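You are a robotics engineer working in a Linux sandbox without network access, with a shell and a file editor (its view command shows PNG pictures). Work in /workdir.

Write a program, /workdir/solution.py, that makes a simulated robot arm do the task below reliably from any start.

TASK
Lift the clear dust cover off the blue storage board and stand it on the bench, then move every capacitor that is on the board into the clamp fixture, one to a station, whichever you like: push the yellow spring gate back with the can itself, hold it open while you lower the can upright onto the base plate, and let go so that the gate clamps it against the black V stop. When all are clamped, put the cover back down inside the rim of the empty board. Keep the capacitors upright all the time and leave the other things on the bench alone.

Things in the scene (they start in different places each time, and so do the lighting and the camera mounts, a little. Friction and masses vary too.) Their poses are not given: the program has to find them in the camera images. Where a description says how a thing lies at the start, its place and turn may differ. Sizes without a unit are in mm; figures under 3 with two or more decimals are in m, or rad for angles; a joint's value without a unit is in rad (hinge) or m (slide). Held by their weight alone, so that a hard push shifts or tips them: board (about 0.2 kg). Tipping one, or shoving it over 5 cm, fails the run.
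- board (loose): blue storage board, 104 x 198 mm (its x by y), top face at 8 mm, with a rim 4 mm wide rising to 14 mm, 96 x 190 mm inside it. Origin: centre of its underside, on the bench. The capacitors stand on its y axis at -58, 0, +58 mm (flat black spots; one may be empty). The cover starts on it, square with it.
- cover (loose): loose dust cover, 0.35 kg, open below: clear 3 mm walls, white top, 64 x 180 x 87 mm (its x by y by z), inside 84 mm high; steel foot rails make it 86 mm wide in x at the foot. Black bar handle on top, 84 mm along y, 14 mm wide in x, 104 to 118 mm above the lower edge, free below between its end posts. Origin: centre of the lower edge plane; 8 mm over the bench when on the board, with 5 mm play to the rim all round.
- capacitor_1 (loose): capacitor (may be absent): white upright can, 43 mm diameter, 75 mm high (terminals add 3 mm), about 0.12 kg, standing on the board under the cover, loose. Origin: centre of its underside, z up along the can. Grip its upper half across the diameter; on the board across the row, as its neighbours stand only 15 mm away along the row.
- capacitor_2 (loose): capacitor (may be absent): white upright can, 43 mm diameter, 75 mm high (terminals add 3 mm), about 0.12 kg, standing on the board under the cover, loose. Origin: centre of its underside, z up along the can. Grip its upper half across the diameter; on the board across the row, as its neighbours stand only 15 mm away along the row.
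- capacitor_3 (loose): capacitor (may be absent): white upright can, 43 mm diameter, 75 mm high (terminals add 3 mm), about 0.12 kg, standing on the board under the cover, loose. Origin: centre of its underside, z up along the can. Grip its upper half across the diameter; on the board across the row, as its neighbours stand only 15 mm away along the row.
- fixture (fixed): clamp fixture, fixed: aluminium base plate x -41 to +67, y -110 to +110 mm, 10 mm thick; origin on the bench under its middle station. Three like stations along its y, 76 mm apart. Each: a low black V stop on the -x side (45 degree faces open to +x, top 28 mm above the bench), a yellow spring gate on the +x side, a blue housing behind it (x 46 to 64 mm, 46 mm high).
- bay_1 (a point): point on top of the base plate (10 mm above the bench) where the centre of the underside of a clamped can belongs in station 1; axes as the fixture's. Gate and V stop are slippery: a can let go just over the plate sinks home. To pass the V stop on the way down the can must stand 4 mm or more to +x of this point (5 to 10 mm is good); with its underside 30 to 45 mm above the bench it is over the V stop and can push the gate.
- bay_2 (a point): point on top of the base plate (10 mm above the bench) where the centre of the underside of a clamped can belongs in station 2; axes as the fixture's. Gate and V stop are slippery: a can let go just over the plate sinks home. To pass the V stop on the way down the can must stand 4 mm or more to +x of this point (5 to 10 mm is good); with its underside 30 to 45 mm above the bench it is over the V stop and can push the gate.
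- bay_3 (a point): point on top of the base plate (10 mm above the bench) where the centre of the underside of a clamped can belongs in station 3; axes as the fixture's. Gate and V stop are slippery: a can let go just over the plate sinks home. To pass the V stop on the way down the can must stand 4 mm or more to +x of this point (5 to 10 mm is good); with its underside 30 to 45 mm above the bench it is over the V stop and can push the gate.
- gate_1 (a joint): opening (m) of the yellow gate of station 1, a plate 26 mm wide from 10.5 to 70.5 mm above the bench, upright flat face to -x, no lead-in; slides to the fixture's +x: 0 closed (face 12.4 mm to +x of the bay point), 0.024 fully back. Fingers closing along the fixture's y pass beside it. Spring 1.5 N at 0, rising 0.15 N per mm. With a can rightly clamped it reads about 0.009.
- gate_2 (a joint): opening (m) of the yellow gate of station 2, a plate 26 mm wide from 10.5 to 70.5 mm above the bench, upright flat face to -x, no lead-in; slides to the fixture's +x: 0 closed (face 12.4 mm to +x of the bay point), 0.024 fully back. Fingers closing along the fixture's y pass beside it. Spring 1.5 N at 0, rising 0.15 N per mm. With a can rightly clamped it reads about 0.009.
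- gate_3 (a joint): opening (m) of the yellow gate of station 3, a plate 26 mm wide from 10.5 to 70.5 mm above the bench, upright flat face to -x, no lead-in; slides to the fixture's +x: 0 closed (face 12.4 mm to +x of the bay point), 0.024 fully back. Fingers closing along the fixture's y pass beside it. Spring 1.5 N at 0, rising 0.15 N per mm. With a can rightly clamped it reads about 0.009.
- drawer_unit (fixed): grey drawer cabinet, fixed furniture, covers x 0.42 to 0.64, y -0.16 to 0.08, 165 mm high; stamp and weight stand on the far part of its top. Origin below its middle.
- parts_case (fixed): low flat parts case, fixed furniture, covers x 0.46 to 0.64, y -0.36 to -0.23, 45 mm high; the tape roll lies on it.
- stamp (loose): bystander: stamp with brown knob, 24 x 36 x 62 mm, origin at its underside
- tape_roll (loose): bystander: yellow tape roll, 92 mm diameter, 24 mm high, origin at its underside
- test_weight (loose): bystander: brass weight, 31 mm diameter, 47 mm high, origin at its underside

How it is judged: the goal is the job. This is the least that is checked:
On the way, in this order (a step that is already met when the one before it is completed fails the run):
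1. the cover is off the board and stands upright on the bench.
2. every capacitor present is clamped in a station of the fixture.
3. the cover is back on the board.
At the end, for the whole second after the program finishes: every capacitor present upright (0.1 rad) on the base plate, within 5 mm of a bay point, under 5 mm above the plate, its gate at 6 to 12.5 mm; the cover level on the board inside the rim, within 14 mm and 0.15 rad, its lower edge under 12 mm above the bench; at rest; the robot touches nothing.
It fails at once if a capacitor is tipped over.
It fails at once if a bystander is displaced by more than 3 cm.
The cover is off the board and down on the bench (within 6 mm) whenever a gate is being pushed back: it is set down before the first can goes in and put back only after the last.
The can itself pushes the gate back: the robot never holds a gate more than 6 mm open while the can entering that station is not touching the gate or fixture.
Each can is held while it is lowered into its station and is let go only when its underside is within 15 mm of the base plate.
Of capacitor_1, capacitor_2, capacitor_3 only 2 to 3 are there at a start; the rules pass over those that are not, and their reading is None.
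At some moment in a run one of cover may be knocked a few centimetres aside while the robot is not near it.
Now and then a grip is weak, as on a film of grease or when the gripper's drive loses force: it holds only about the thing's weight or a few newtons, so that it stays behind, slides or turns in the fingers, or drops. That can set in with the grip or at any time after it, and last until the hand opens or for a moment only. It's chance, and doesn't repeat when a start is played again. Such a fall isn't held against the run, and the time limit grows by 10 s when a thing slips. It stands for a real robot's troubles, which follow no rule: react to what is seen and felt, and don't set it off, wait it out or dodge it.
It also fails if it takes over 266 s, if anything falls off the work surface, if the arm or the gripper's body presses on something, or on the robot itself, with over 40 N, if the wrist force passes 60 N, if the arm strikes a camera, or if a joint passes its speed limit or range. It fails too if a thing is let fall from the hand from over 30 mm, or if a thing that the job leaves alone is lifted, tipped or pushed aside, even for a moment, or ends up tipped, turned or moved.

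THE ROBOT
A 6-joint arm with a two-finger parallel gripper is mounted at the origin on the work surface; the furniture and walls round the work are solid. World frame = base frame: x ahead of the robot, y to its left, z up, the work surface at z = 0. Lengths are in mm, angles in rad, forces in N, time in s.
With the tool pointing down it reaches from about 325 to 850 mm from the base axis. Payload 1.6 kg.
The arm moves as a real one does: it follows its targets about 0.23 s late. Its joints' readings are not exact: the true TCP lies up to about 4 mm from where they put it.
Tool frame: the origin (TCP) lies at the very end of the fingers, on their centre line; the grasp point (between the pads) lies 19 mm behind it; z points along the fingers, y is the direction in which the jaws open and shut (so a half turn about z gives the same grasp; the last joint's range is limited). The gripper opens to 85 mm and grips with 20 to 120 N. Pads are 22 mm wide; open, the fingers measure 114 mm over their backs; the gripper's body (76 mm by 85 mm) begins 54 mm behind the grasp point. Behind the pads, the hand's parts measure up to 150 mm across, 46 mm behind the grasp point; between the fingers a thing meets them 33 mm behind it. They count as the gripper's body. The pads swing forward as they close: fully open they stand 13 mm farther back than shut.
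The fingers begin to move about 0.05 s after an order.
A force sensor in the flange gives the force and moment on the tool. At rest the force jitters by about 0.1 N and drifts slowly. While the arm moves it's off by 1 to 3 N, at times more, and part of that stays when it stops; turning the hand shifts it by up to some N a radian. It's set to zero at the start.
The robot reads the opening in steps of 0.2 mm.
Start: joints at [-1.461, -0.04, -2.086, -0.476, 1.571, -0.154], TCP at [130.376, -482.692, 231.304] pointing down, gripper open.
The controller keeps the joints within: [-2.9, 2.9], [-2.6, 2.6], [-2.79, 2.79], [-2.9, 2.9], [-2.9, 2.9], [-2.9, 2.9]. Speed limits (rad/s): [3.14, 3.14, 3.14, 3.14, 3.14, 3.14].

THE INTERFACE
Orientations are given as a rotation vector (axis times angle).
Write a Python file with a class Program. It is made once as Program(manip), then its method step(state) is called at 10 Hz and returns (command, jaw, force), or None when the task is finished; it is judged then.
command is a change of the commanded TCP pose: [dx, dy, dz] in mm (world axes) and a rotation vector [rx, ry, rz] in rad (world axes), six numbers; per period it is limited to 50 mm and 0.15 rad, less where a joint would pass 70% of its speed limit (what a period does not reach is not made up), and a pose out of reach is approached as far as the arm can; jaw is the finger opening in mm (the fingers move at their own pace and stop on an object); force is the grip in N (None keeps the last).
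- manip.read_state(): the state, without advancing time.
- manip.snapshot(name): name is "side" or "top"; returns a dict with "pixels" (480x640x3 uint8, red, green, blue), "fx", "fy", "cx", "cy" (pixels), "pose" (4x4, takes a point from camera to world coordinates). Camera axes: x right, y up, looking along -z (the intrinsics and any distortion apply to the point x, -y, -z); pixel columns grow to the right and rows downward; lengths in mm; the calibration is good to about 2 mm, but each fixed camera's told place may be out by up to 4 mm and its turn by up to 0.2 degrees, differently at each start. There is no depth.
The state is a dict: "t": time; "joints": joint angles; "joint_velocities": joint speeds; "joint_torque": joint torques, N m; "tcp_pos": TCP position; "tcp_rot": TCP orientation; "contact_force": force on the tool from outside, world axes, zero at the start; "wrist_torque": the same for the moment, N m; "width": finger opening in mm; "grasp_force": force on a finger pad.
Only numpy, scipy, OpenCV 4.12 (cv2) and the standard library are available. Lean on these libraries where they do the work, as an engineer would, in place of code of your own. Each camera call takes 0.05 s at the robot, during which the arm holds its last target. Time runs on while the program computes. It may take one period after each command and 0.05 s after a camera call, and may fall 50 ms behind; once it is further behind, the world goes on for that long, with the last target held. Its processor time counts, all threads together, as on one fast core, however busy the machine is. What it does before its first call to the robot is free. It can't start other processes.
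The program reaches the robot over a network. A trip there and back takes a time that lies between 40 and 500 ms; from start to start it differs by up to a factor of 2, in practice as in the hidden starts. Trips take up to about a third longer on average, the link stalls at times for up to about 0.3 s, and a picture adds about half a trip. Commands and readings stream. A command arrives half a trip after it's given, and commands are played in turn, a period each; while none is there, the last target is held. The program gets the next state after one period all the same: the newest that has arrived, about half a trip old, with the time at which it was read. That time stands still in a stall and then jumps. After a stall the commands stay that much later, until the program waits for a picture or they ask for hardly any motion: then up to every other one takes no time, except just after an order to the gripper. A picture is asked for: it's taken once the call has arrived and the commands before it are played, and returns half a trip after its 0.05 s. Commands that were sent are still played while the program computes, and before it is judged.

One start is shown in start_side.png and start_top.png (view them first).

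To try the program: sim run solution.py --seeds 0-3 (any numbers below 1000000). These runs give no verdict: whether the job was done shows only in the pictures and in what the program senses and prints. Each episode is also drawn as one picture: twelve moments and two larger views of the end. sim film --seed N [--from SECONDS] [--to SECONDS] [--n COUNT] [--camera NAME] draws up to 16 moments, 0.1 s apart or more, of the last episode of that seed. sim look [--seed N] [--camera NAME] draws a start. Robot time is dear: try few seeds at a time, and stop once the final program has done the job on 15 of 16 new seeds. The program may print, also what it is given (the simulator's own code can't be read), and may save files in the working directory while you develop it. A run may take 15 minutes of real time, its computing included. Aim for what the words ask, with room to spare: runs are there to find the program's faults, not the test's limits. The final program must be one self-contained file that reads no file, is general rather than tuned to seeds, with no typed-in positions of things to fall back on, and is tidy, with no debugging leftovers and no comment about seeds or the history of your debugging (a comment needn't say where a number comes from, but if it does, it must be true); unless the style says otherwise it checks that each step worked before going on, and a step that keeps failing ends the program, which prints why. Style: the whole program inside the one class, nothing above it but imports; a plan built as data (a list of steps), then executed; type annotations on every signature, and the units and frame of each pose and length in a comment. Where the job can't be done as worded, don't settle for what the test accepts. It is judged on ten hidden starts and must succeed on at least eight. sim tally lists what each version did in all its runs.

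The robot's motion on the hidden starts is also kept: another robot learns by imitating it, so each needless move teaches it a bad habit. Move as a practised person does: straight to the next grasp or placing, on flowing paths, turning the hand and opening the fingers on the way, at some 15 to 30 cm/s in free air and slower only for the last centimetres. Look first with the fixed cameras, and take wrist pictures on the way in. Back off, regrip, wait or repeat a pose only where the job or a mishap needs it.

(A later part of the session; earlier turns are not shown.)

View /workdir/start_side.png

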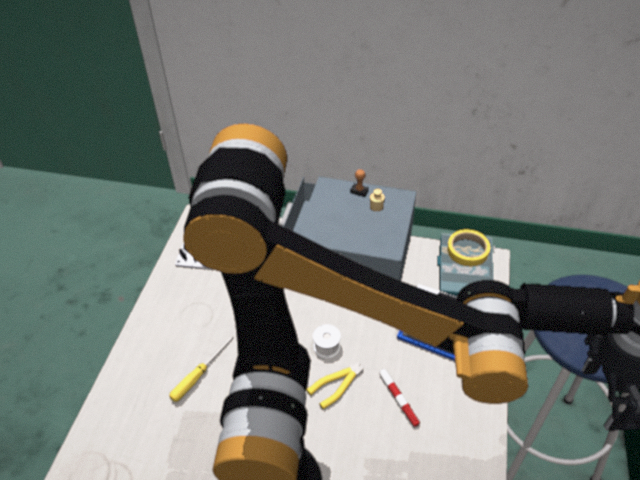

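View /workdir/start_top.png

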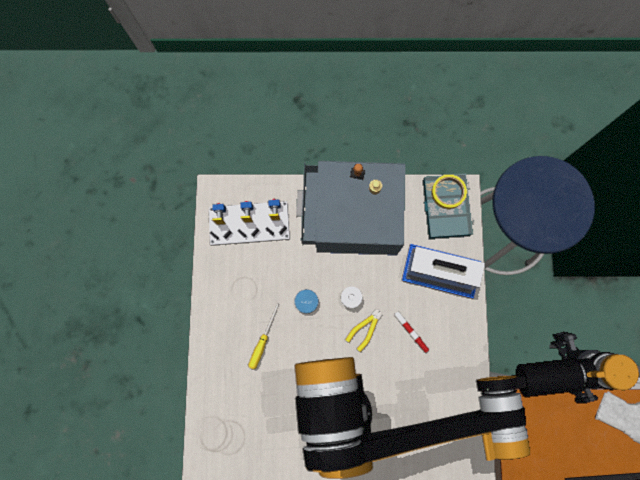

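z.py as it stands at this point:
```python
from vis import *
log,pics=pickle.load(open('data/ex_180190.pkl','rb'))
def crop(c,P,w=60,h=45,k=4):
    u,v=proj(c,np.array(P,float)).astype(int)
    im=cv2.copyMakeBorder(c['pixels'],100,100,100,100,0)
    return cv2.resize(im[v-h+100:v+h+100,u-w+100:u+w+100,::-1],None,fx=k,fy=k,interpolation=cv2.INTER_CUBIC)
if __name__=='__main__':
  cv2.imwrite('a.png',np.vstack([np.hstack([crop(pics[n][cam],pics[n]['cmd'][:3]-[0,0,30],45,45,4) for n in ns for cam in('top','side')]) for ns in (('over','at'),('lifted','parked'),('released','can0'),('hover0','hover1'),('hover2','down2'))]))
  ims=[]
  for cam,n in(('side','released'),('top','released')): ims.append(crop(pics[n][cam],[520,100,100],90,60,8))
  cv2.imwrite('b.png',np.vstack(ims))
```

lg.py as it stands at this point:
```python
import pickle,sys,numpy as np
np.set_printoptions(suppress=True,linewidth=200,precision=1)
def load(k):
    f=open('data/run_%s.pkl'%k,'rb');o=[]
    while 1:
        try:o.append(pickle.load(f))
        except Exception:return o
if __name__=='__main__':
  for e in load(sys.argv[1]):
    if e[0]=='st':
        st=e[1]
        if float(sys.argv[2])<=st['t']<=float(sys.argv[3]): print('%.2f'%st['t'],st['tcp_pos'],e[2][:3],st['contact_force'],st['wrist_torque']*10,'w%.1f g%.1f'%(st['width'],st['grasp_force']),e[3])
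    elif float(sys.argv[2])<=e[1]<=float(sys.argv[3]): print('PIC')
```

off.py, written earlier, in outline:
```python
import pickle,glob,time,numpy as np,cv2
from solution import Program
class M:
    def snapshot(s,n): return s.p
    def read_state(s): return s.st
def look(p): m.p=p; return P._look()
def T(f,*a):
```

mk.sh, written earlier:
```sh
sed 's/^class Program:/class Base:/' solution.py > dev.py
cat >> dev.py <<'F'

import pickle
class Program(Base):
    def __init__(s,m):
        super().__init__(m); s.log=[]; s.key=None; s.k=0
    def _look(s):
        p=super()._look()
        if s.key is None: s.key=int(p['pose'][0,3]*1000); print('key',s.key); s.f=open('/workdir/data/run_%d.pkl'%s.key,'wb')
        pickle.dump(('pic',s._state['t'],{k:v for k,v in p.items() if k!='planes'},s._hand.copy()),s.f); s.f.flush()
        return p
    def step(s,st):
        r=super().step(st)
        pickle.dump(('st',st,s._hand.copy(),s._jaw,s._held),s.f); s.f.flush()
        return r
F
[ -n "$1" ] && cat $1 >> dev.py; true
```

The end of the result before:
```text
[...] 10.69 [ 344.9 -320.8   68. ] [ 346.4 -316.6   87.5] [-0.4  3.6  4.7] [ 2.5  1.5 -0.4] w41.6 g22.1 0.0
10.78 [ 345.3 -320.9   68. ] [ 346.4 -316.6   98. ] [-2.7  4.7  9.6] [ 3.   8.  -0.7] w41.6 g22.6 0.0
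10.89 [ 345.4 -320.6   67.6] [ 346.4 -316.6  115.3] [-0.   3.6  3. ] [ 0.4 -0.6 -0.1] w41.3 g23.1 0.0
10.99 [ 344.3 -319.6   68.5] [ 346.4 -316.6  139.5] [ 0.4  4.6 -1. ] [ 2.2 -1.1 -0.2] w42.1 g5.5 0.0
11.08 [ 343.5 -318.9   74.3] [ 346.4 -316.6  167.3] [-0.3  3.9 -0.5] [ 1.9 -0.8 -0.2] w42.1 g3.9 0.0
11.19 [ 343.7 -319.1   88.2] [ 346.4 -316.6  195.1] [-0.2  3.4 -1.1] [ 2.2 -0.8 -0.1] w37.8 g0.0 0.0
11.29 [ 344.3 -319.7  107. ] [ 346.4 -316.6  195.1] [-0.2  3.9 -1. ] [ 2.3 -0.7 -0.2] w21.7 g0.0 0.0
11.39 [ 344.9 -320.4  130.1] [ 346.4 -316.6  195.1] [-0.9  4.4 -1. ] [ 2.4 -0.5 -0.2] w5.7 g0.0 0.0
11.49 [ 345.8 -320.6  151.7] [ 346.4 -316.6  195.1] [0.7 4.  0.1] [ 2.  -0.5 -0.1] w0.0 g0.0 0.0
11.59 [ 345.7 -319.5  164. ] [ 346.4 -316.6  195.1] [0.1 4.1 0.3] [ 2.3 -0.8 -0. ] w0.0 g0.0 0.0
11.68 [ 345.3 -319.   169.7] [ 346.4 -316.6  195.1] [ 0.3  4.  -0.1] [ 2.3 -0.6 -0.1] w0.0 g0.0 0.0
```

```bash
cd /workdir; cat > t.py <<'E'
from z import *
from lg import load
import off
from off import P,look
# knock size
ev=[e for e in load(177610) if e[0]=='pic'];print(P._find_cover(look(ev[-2][2]),0.) if 0 else '',P._find_cover(look(ev[-1][2]),0.))
# spool and tin heights from both cameras
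p=pics['canup2']
rows=[]
for z in (20,30,40):
    rows.append(np.hstack([rect(pics['hover0']['side'],z,240,440,-100,160,.4),rect(pics['start']['top'],z,240,440,-100,160,.4)]))
im=np.vstack(rows)
for k in range(3):
  for x in range(260,440,20): cv2.line(im,(0,k*500+int((440-x)/.4)),(1300,k*500+int((440-x)/.4)),(0,0,255),1);cv2.putText(im,str(x),(0,k*500+int((440-x)/.4)),0,.5,(0,0,0))
cv2.imwrite('a.png',im)
E
python3 t.py
cat > ext.py <<'E'
    def _let_go(s,o):
        yield from s._settle(); f0=s._state['contact_force'][2]; tr=[]
        for i in range(36):
            if s._state['contact_force'][2]-f0>42: break
            s._hand=s._hand-[0,0,.35,0,0]; yield
            tr.append((round(s._state['tcp_pos'][2],1),round(s._state['contact_force'][2]-f0,1)))
        print('press',f0,np.array(tr[::2]).tolist())
        s._held=None; s._jaw=o
        yield from s._wait(lambda:0,.6)
        if s._cans is not None: raise StopIteration
    def _clamp_can(s,can,st):
        yield from s._let_go(60)
    GRIP=20.
E
sh mk.sh ext.py; sed -i 's/if s._cans is not None: raise StopIteration/if s._cans is not None: s.ATTEMPTS=1; raise s.Mishap("end")/' dev.py; sim run dev.py --seeds 1,6
```

View /workdir/a.png

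```text
 [ 158.    -352.7      0.      -1.541]
seed 1: ran (5.95 s)
  peaks (forces smoothed over 0.04 s; joint_speed as a share of its limit): {'wrist_N': 9.31, 'joint_speed': 0.37}
  printed:
    key 205704
    cap board [-1.  5.  0.  0.] 0.96875
    track [0. 0. 0. 0.] 0.57
    park (np.float64(14.139608935865262), array([ 140.        , -316.        ,    0.        ,   -1.50099388]), np.uint8(28))
    4.2 s: could not park the cover: it slipped out of the fingers
    4.3 s: could not find everything again: no recovery
    4.4 s: could not find everything again: no recovery
    4.5 s: could not find everything again: no recovery
    4.6 s: could not find everything again: no recovery
    Stopped: failed 4 times to find everything again.
seed 6: ran (9.88 s)
  peaks (forces smoothed over 0.04 s; joint_speed as a share of its limit): {'wrist_N': 57.86, 'joint_speed': 0.42}
  printed:
    key 189939
    cap board [ 3.  -1.3  0.   0. ] 0.96875
    track [-0.3   -0.3    0.     0.006] 0.64
    park (np.float64(17.586254614727114), array([ 148.        , -312.        ,    0.        ,   -1.44219449]), np.uint8(32))
    press 8.573661469594619 [[102.1, -4.6], [102.0, -1.2], [102.0, 1.4], [102.0, 5.4], [102.0, 9.1], [102.0, 12.7], [101.9, 17.0], [101.9, 21.4], [101.9, 22.5], [101.9, 24.3], [101.9, 26.4], [101.8, 32.2], [101.8, 32.2], [101.8, 32.8], [101.8, 37.1], [101.7, 38.8], [101.7, 44.5]]
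    track [ 5.6    9.4    0.    -0.092] 0.04
    7.9 s: could not park the cover: the cover is not where it should be
    8.2 s: could not find everything again: no recovery
    8.3 s: could not find everything again: no recovery
    8.4 s: could not find everything again: no recovery
    8.5 s: could not find everything again: no recovery
    Stopped: failed 4 times to find everything again.
seed 1 drawn, picture: /workdir/pics/film_18_1.png
seed 6 drawn, picture: /workdir/pics/film_18_6.png
2 run
```

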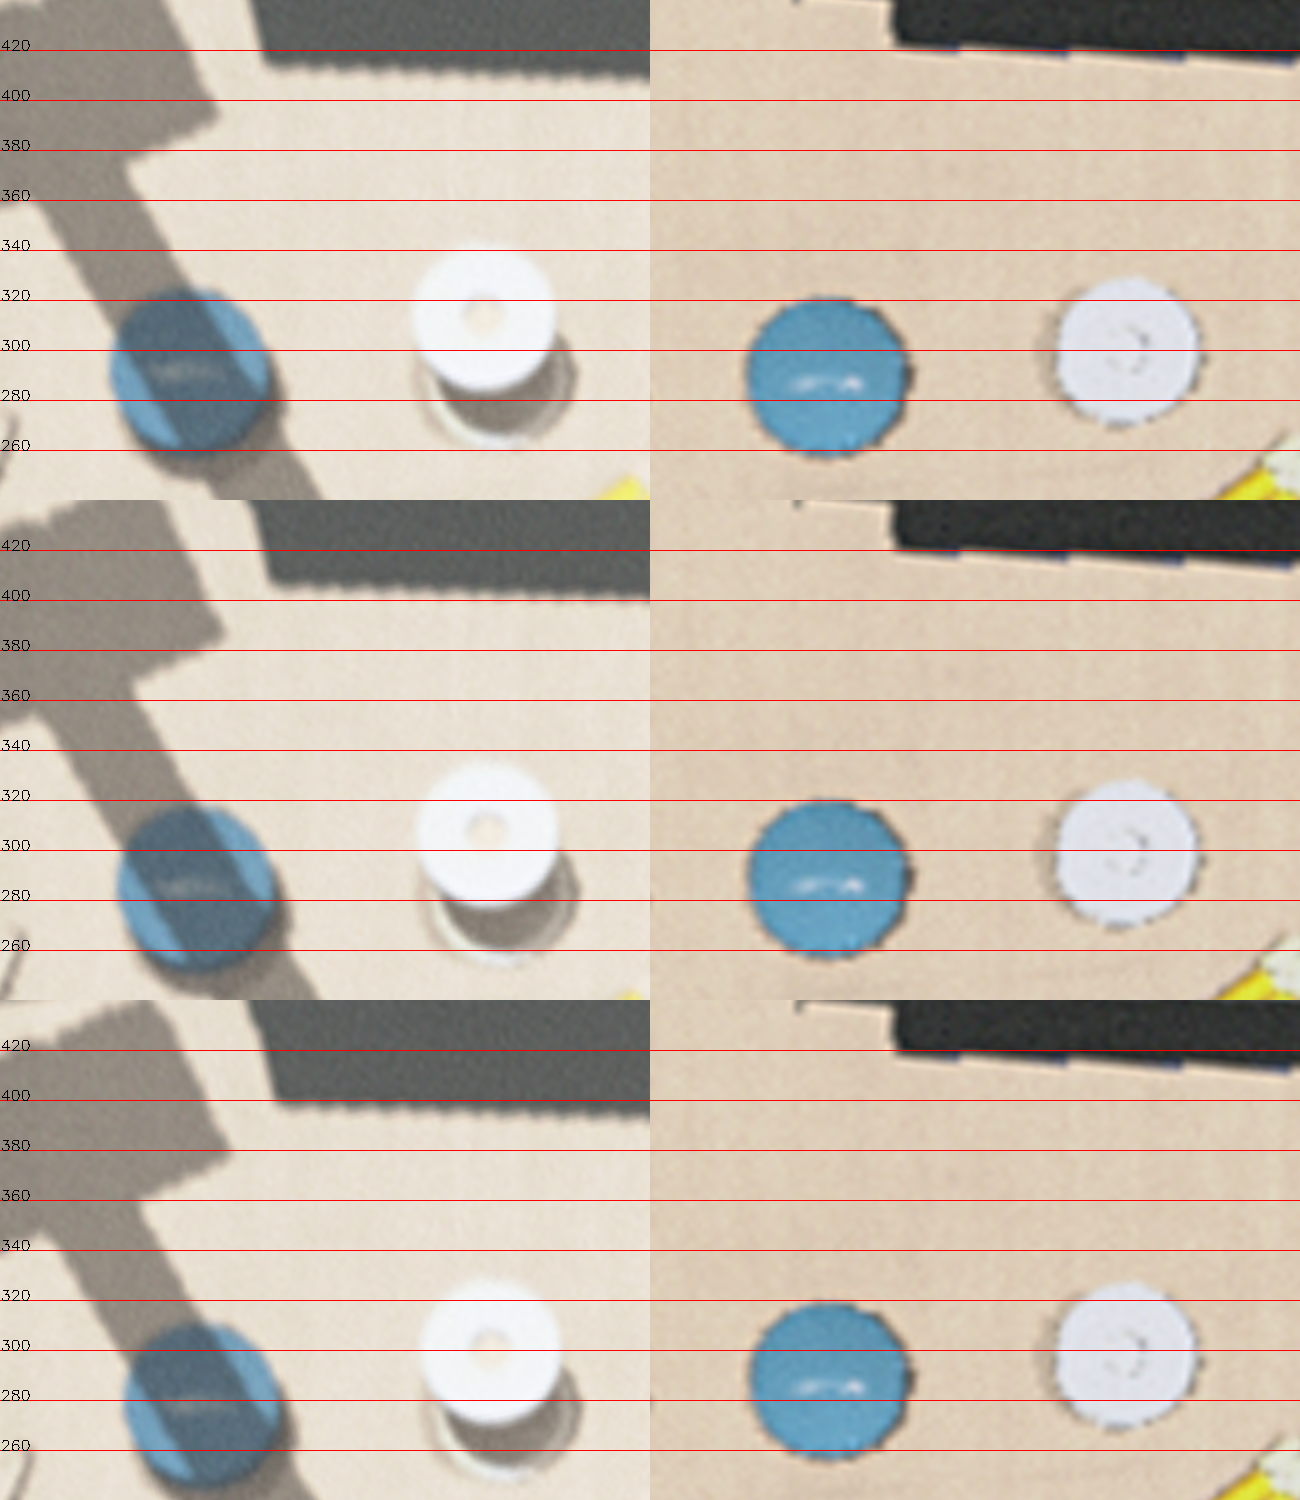

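```bash
cd /workdir; python3 lg.py 205704 2.8 4.6; sim film --seed 1 --from 3.3 --to 5.9 --n 12 --camera side
```

View /workdir/pics/film_18_1.png

```text
2.87 [ 348.5 -267.1  136.1] [ 348.3 -269.7  121.7] [-3.9 -0.4  0.8] [-0.   0.3 -0.3] w50.0 g0.0 50.0
2.98 [ 348.7 -268.5  127.8] [ 348.3 -269.7  119. ] [-4.6 -0.9  0.5] [-0.3  0.1 -0.4] w50.0 g0.0 50.0
3.08 [ 348.8 -269.2  118.9] [ 348.3 -269.7  119. ] [-4.1 -1.1  0.3] [-0.1  0.3 -0.5] w50.0 g0.0 0.0
3.17 [ 348.6 -269.6  111. ] [ 348.3 -269.7  119. ] [-3.6 -1.1  0.2] [ 0.   0.2 -0.4] w50.0 g0.0 0.0
3.27 [ 348.2 -270.1  105.7] [ 348.3 -269.7  119. ] [-3.5 -0.8 -0.2] [ 0.   0.2 -0.5] w40.4 g0.0 0.0
3.38 [ 347.6 -270.9  103. ] [ 348.3 -269.7  119. ] [-4.2 -0.7  0.2] [-0.1  0.3 -0.4] w25.6 g0.0 0.0
3.48 [ 348.4 -270.9  102.2] [ 348.3 -269.7  122.3] [-5.1  0.5  6.1] [ 3.   3.1 -0.4] w13.6 g26.7 0.0
3.57 [ 348.7 -271.2  102.2] [ 348.3 -269.7  127.7] [-6.2  1.5  8.9] [ 4.7  4.6 -0.4] w13.6 g27.2 0.0
3.67 [ 348.7 -271.2  102.1] [ 348.3 -269.7  135.1] [-3.4 -0.9  3.5] [-0.4 -0.3 -0.3] w13.6 g26.5 0.0
3.77 [ 347.9 -270.3  102.1] [ 348.3 -269.7  149. ] [-2.7 -0.7 -0.7] [-1.1 -1.5 -0.5] w13.6 g26.0 0.0
3.88 [ 346.3 -269.   103.7] [ 348.3 -269.7  169.7] [-4.3 -0.3 -4.8] [ 0.1  0.3 -0.7] w13.6 g25.2 0.0
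3.98 [ 346.9 -269.5  110.6] [ 348.3 -269.7  194.1] [-4.6 -0.8 -4.4] [-0.1 -0.1 -0.4] w13.6 g20.4 0.0
4.08 [ 347.2 -269.8  121. ] [ 347.4 -269.9  212.4] [-4.2 -0.1 -4.1] [ 0.3  0.4 -0.4] w13.1 g19.5 0.0
4.17 [ 347.8 -270.6  136.6] [ 347.4 -269.9  212.4] [-3.6 -1.1 -0.5] [-0.1  0.1 -0.4] w4.1 g0.0 0.0
4.28 [ 348.4 -271.3  155.8] [ 347.4 -269.9  212.4] [-3.1 -0.7 -0.5] [-0.1  0.1 -0.3] w0.0 g0.0 0.0
4.38 [ 348.8 -271.3  173.4] [ 347.4 -269.9  212.4] [-3.6 -1.2  1.1] [ 0.   0.1 -0.4] w0.0 g0.0 0.0
4.47 [ 349.  -270.   183.7] [ 347.4 -269.9  212.4] [-4.  -1.3  0.2] [ 0.   0.1 -0.3] w0.0 g0.0 0.0
4.58 [ 348.3 -269.8  188.8] [ 347.4 -269.9  212.4] [-3.2 -0.8  0.1] [ 0.   0.1 -0.4] w0.0 g0.0 0.0
picture: /workdir/pics/part_2_1.png
```

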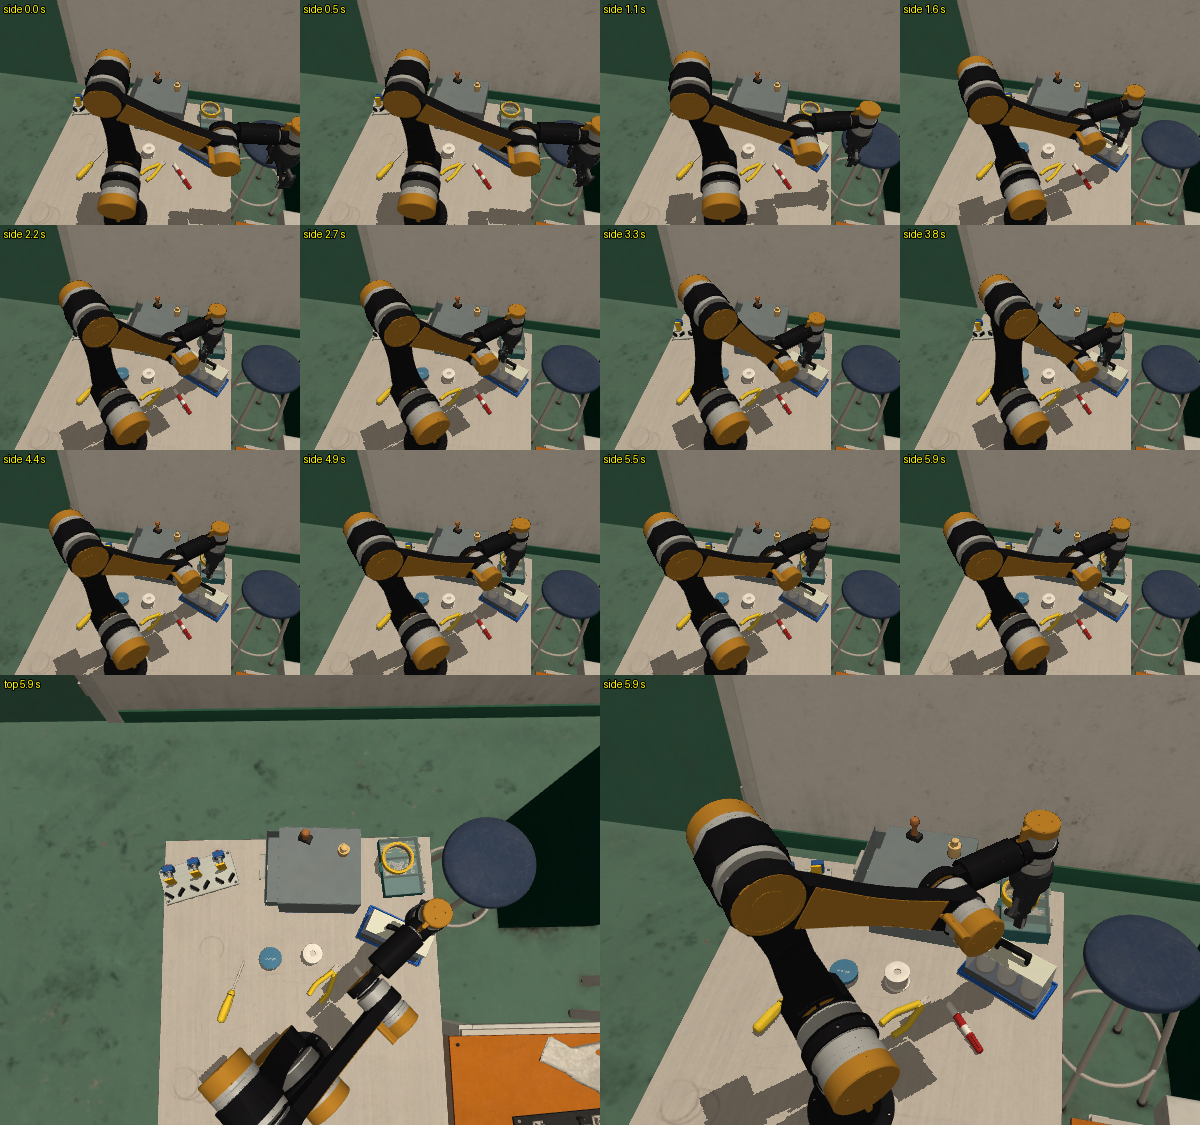

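```bash
cd /workdir; cat > t.py <<'E'
from z import *
from lg import load
from off import P,look
ev=[e for e in load(177610) if e[0]=='pic'];e4=[e for e in load(207484) if e[0]=='pic']
ims=[];prof=[]
tests=[ev[2][2],e4[2][2],pics['released']['top'],ev[5][2],pics['can2']['top'],ev[-1][2]]
for q,q0 in zip(tests[:3],(ev[0][2],e4[0][2],pics['start']['top'])):
    P._board=P._find_cover(look(q0),8.)*[1,1,0,1];p=look(q)
    for c in P._find_cans(p):
        ims.append(crop(q,c[:3]+[0,0,75],14,14,6))
        prof.append([cv2.remap(p['planes'],P._project(p,P._circle*r+c[:3]+[0,0,75])[None].astype(np.float32),None,1).mean() for r in range(0,24,2)])
print(np.round(prof))
pr=np.mean(prof,0)
o=[]
for q in tests:
    p=look(q);X,Y=np.meshgrid(np.arange(200,660,2.),np.arange(-420,420,2.),indexing='ij');G=np.dstack([X,Y,X*0+82])
    im=cv2.remap(p['planes'],P._project(p,G).astype(np.float32),None,1)
    r=np.hypot(*np.meshgrid(*[np.arange(-20,21,2.)]*2));t=np.interp(r,[0,3,6,13,17,21],[0,0,.6,.5,1,.9]).astype(np.float32)
    t=np.interp(r,range(0,24,2),pr).astype(np.float32)
    t0=time.process_time();m=cv2.matchTemplate(im,t,cv2.TM_CCOEFF_NORMED,mask=(r<20).astype(np.float32));m=np.nan_to_num(m,posinf=0,neginf=0)
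    pk=np.argwhere((m==cv2.dilate(m,np.ones((15,15))))&(m>.35));pk=sorted(pk,key=lambda a:-m[tuple(a)])[:7]
    print(round(time.process_time()-t0,3),[(G[a[0]+10,a[1]+10,:2].astype(int).tolist(),round(float(m[tuple(a)]),2)) for a in pk])
cv2.imwrite('a.png',np.vstack([np.hstack(ims[:8]),np.hstack([crop(q,[520,220,50],56,40,4) for q in tests[3:]])]))
E
python3 t.py | grep -v ^can
```

View /workdir/a.png

```text
[[ 67.  93. 161. 182. 170. 145. 143. 158. 178. 197. 182. 122.]
 [ 39.  88. 146. 184. 169. 156. 155. 163. 177. 194. 180. 126.]
 [ 48.  85. 153. 188. 167. 152. 154. 163. 178. 195. 181. 123.]
 [ 56.  83. 157. 187. 171. 153. 156. 171. 188. 205. 187. 123.]
 [ 38.  85. 147. 187. 173. 159. 160. 167. 183. 203. 183. 123.]
 [ 31.  84. 154. 192. 167. 156. 159. 170. 186. 205. 186. 126.]
 [ 54.  83. 153. 185. 166. 153. 151. 167. 190. 209. 189. 126.]
 [ 64.  84. 157. 184. 169. 149. 147. 166. 188. 206. 189. 126.]
 [ 57.  86. 155. 187. 168. 146. 146. 162. 185. 206. 189. 127.]]
0.029 [([378, -308], 0.78), ([406, -196], 0.77), ([392, -252], 0.73), ([544, 138], 0.6), ([538, 212], 0.59), ([308, -26], 0.59), ([590, 8], 0.57)]
0.03 [([372, -264], 0.82), ([342, -316], 0.76), ([400, -216], 0.76), ([556, 142], 0.61), ([544, 214], 0.59), ([522, 138], 0.58), ([512, 210], 0.56)]
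0.023 [([372, -280], 0.83), ([396, -226], 0.82), ([344, -330], 0.8), ([520, 178], 0.56), ([554, 182], 0.55), ([220, -174], 0.55), ([510, 252], 0.54)]
0.023 [([504, 140], 0.84), ([498, 216], 0.77), ([590, 8], 0.57), ([308, -26], 0.56), ([542, 138], 0.55), ([532, 284], 0.54), ([470, 192], 0.54)]
0.023 [([492, 332], 0.86), ([502, 256], 0.83), ([396, -226], 0.82), ([468, 304], 0.58), ([478, 232], 0.57), ([520, 178], 0.56), ([554, 182], 0.55)]
0.021 [([504, 140], 0.84), ([308, -26], 0.59), ([590, 8], 0.57), ([542, 138], 0.55), ([222, -168], 0.55), ([230, -304], 0.53), ([470, 192], 0.53)]
```

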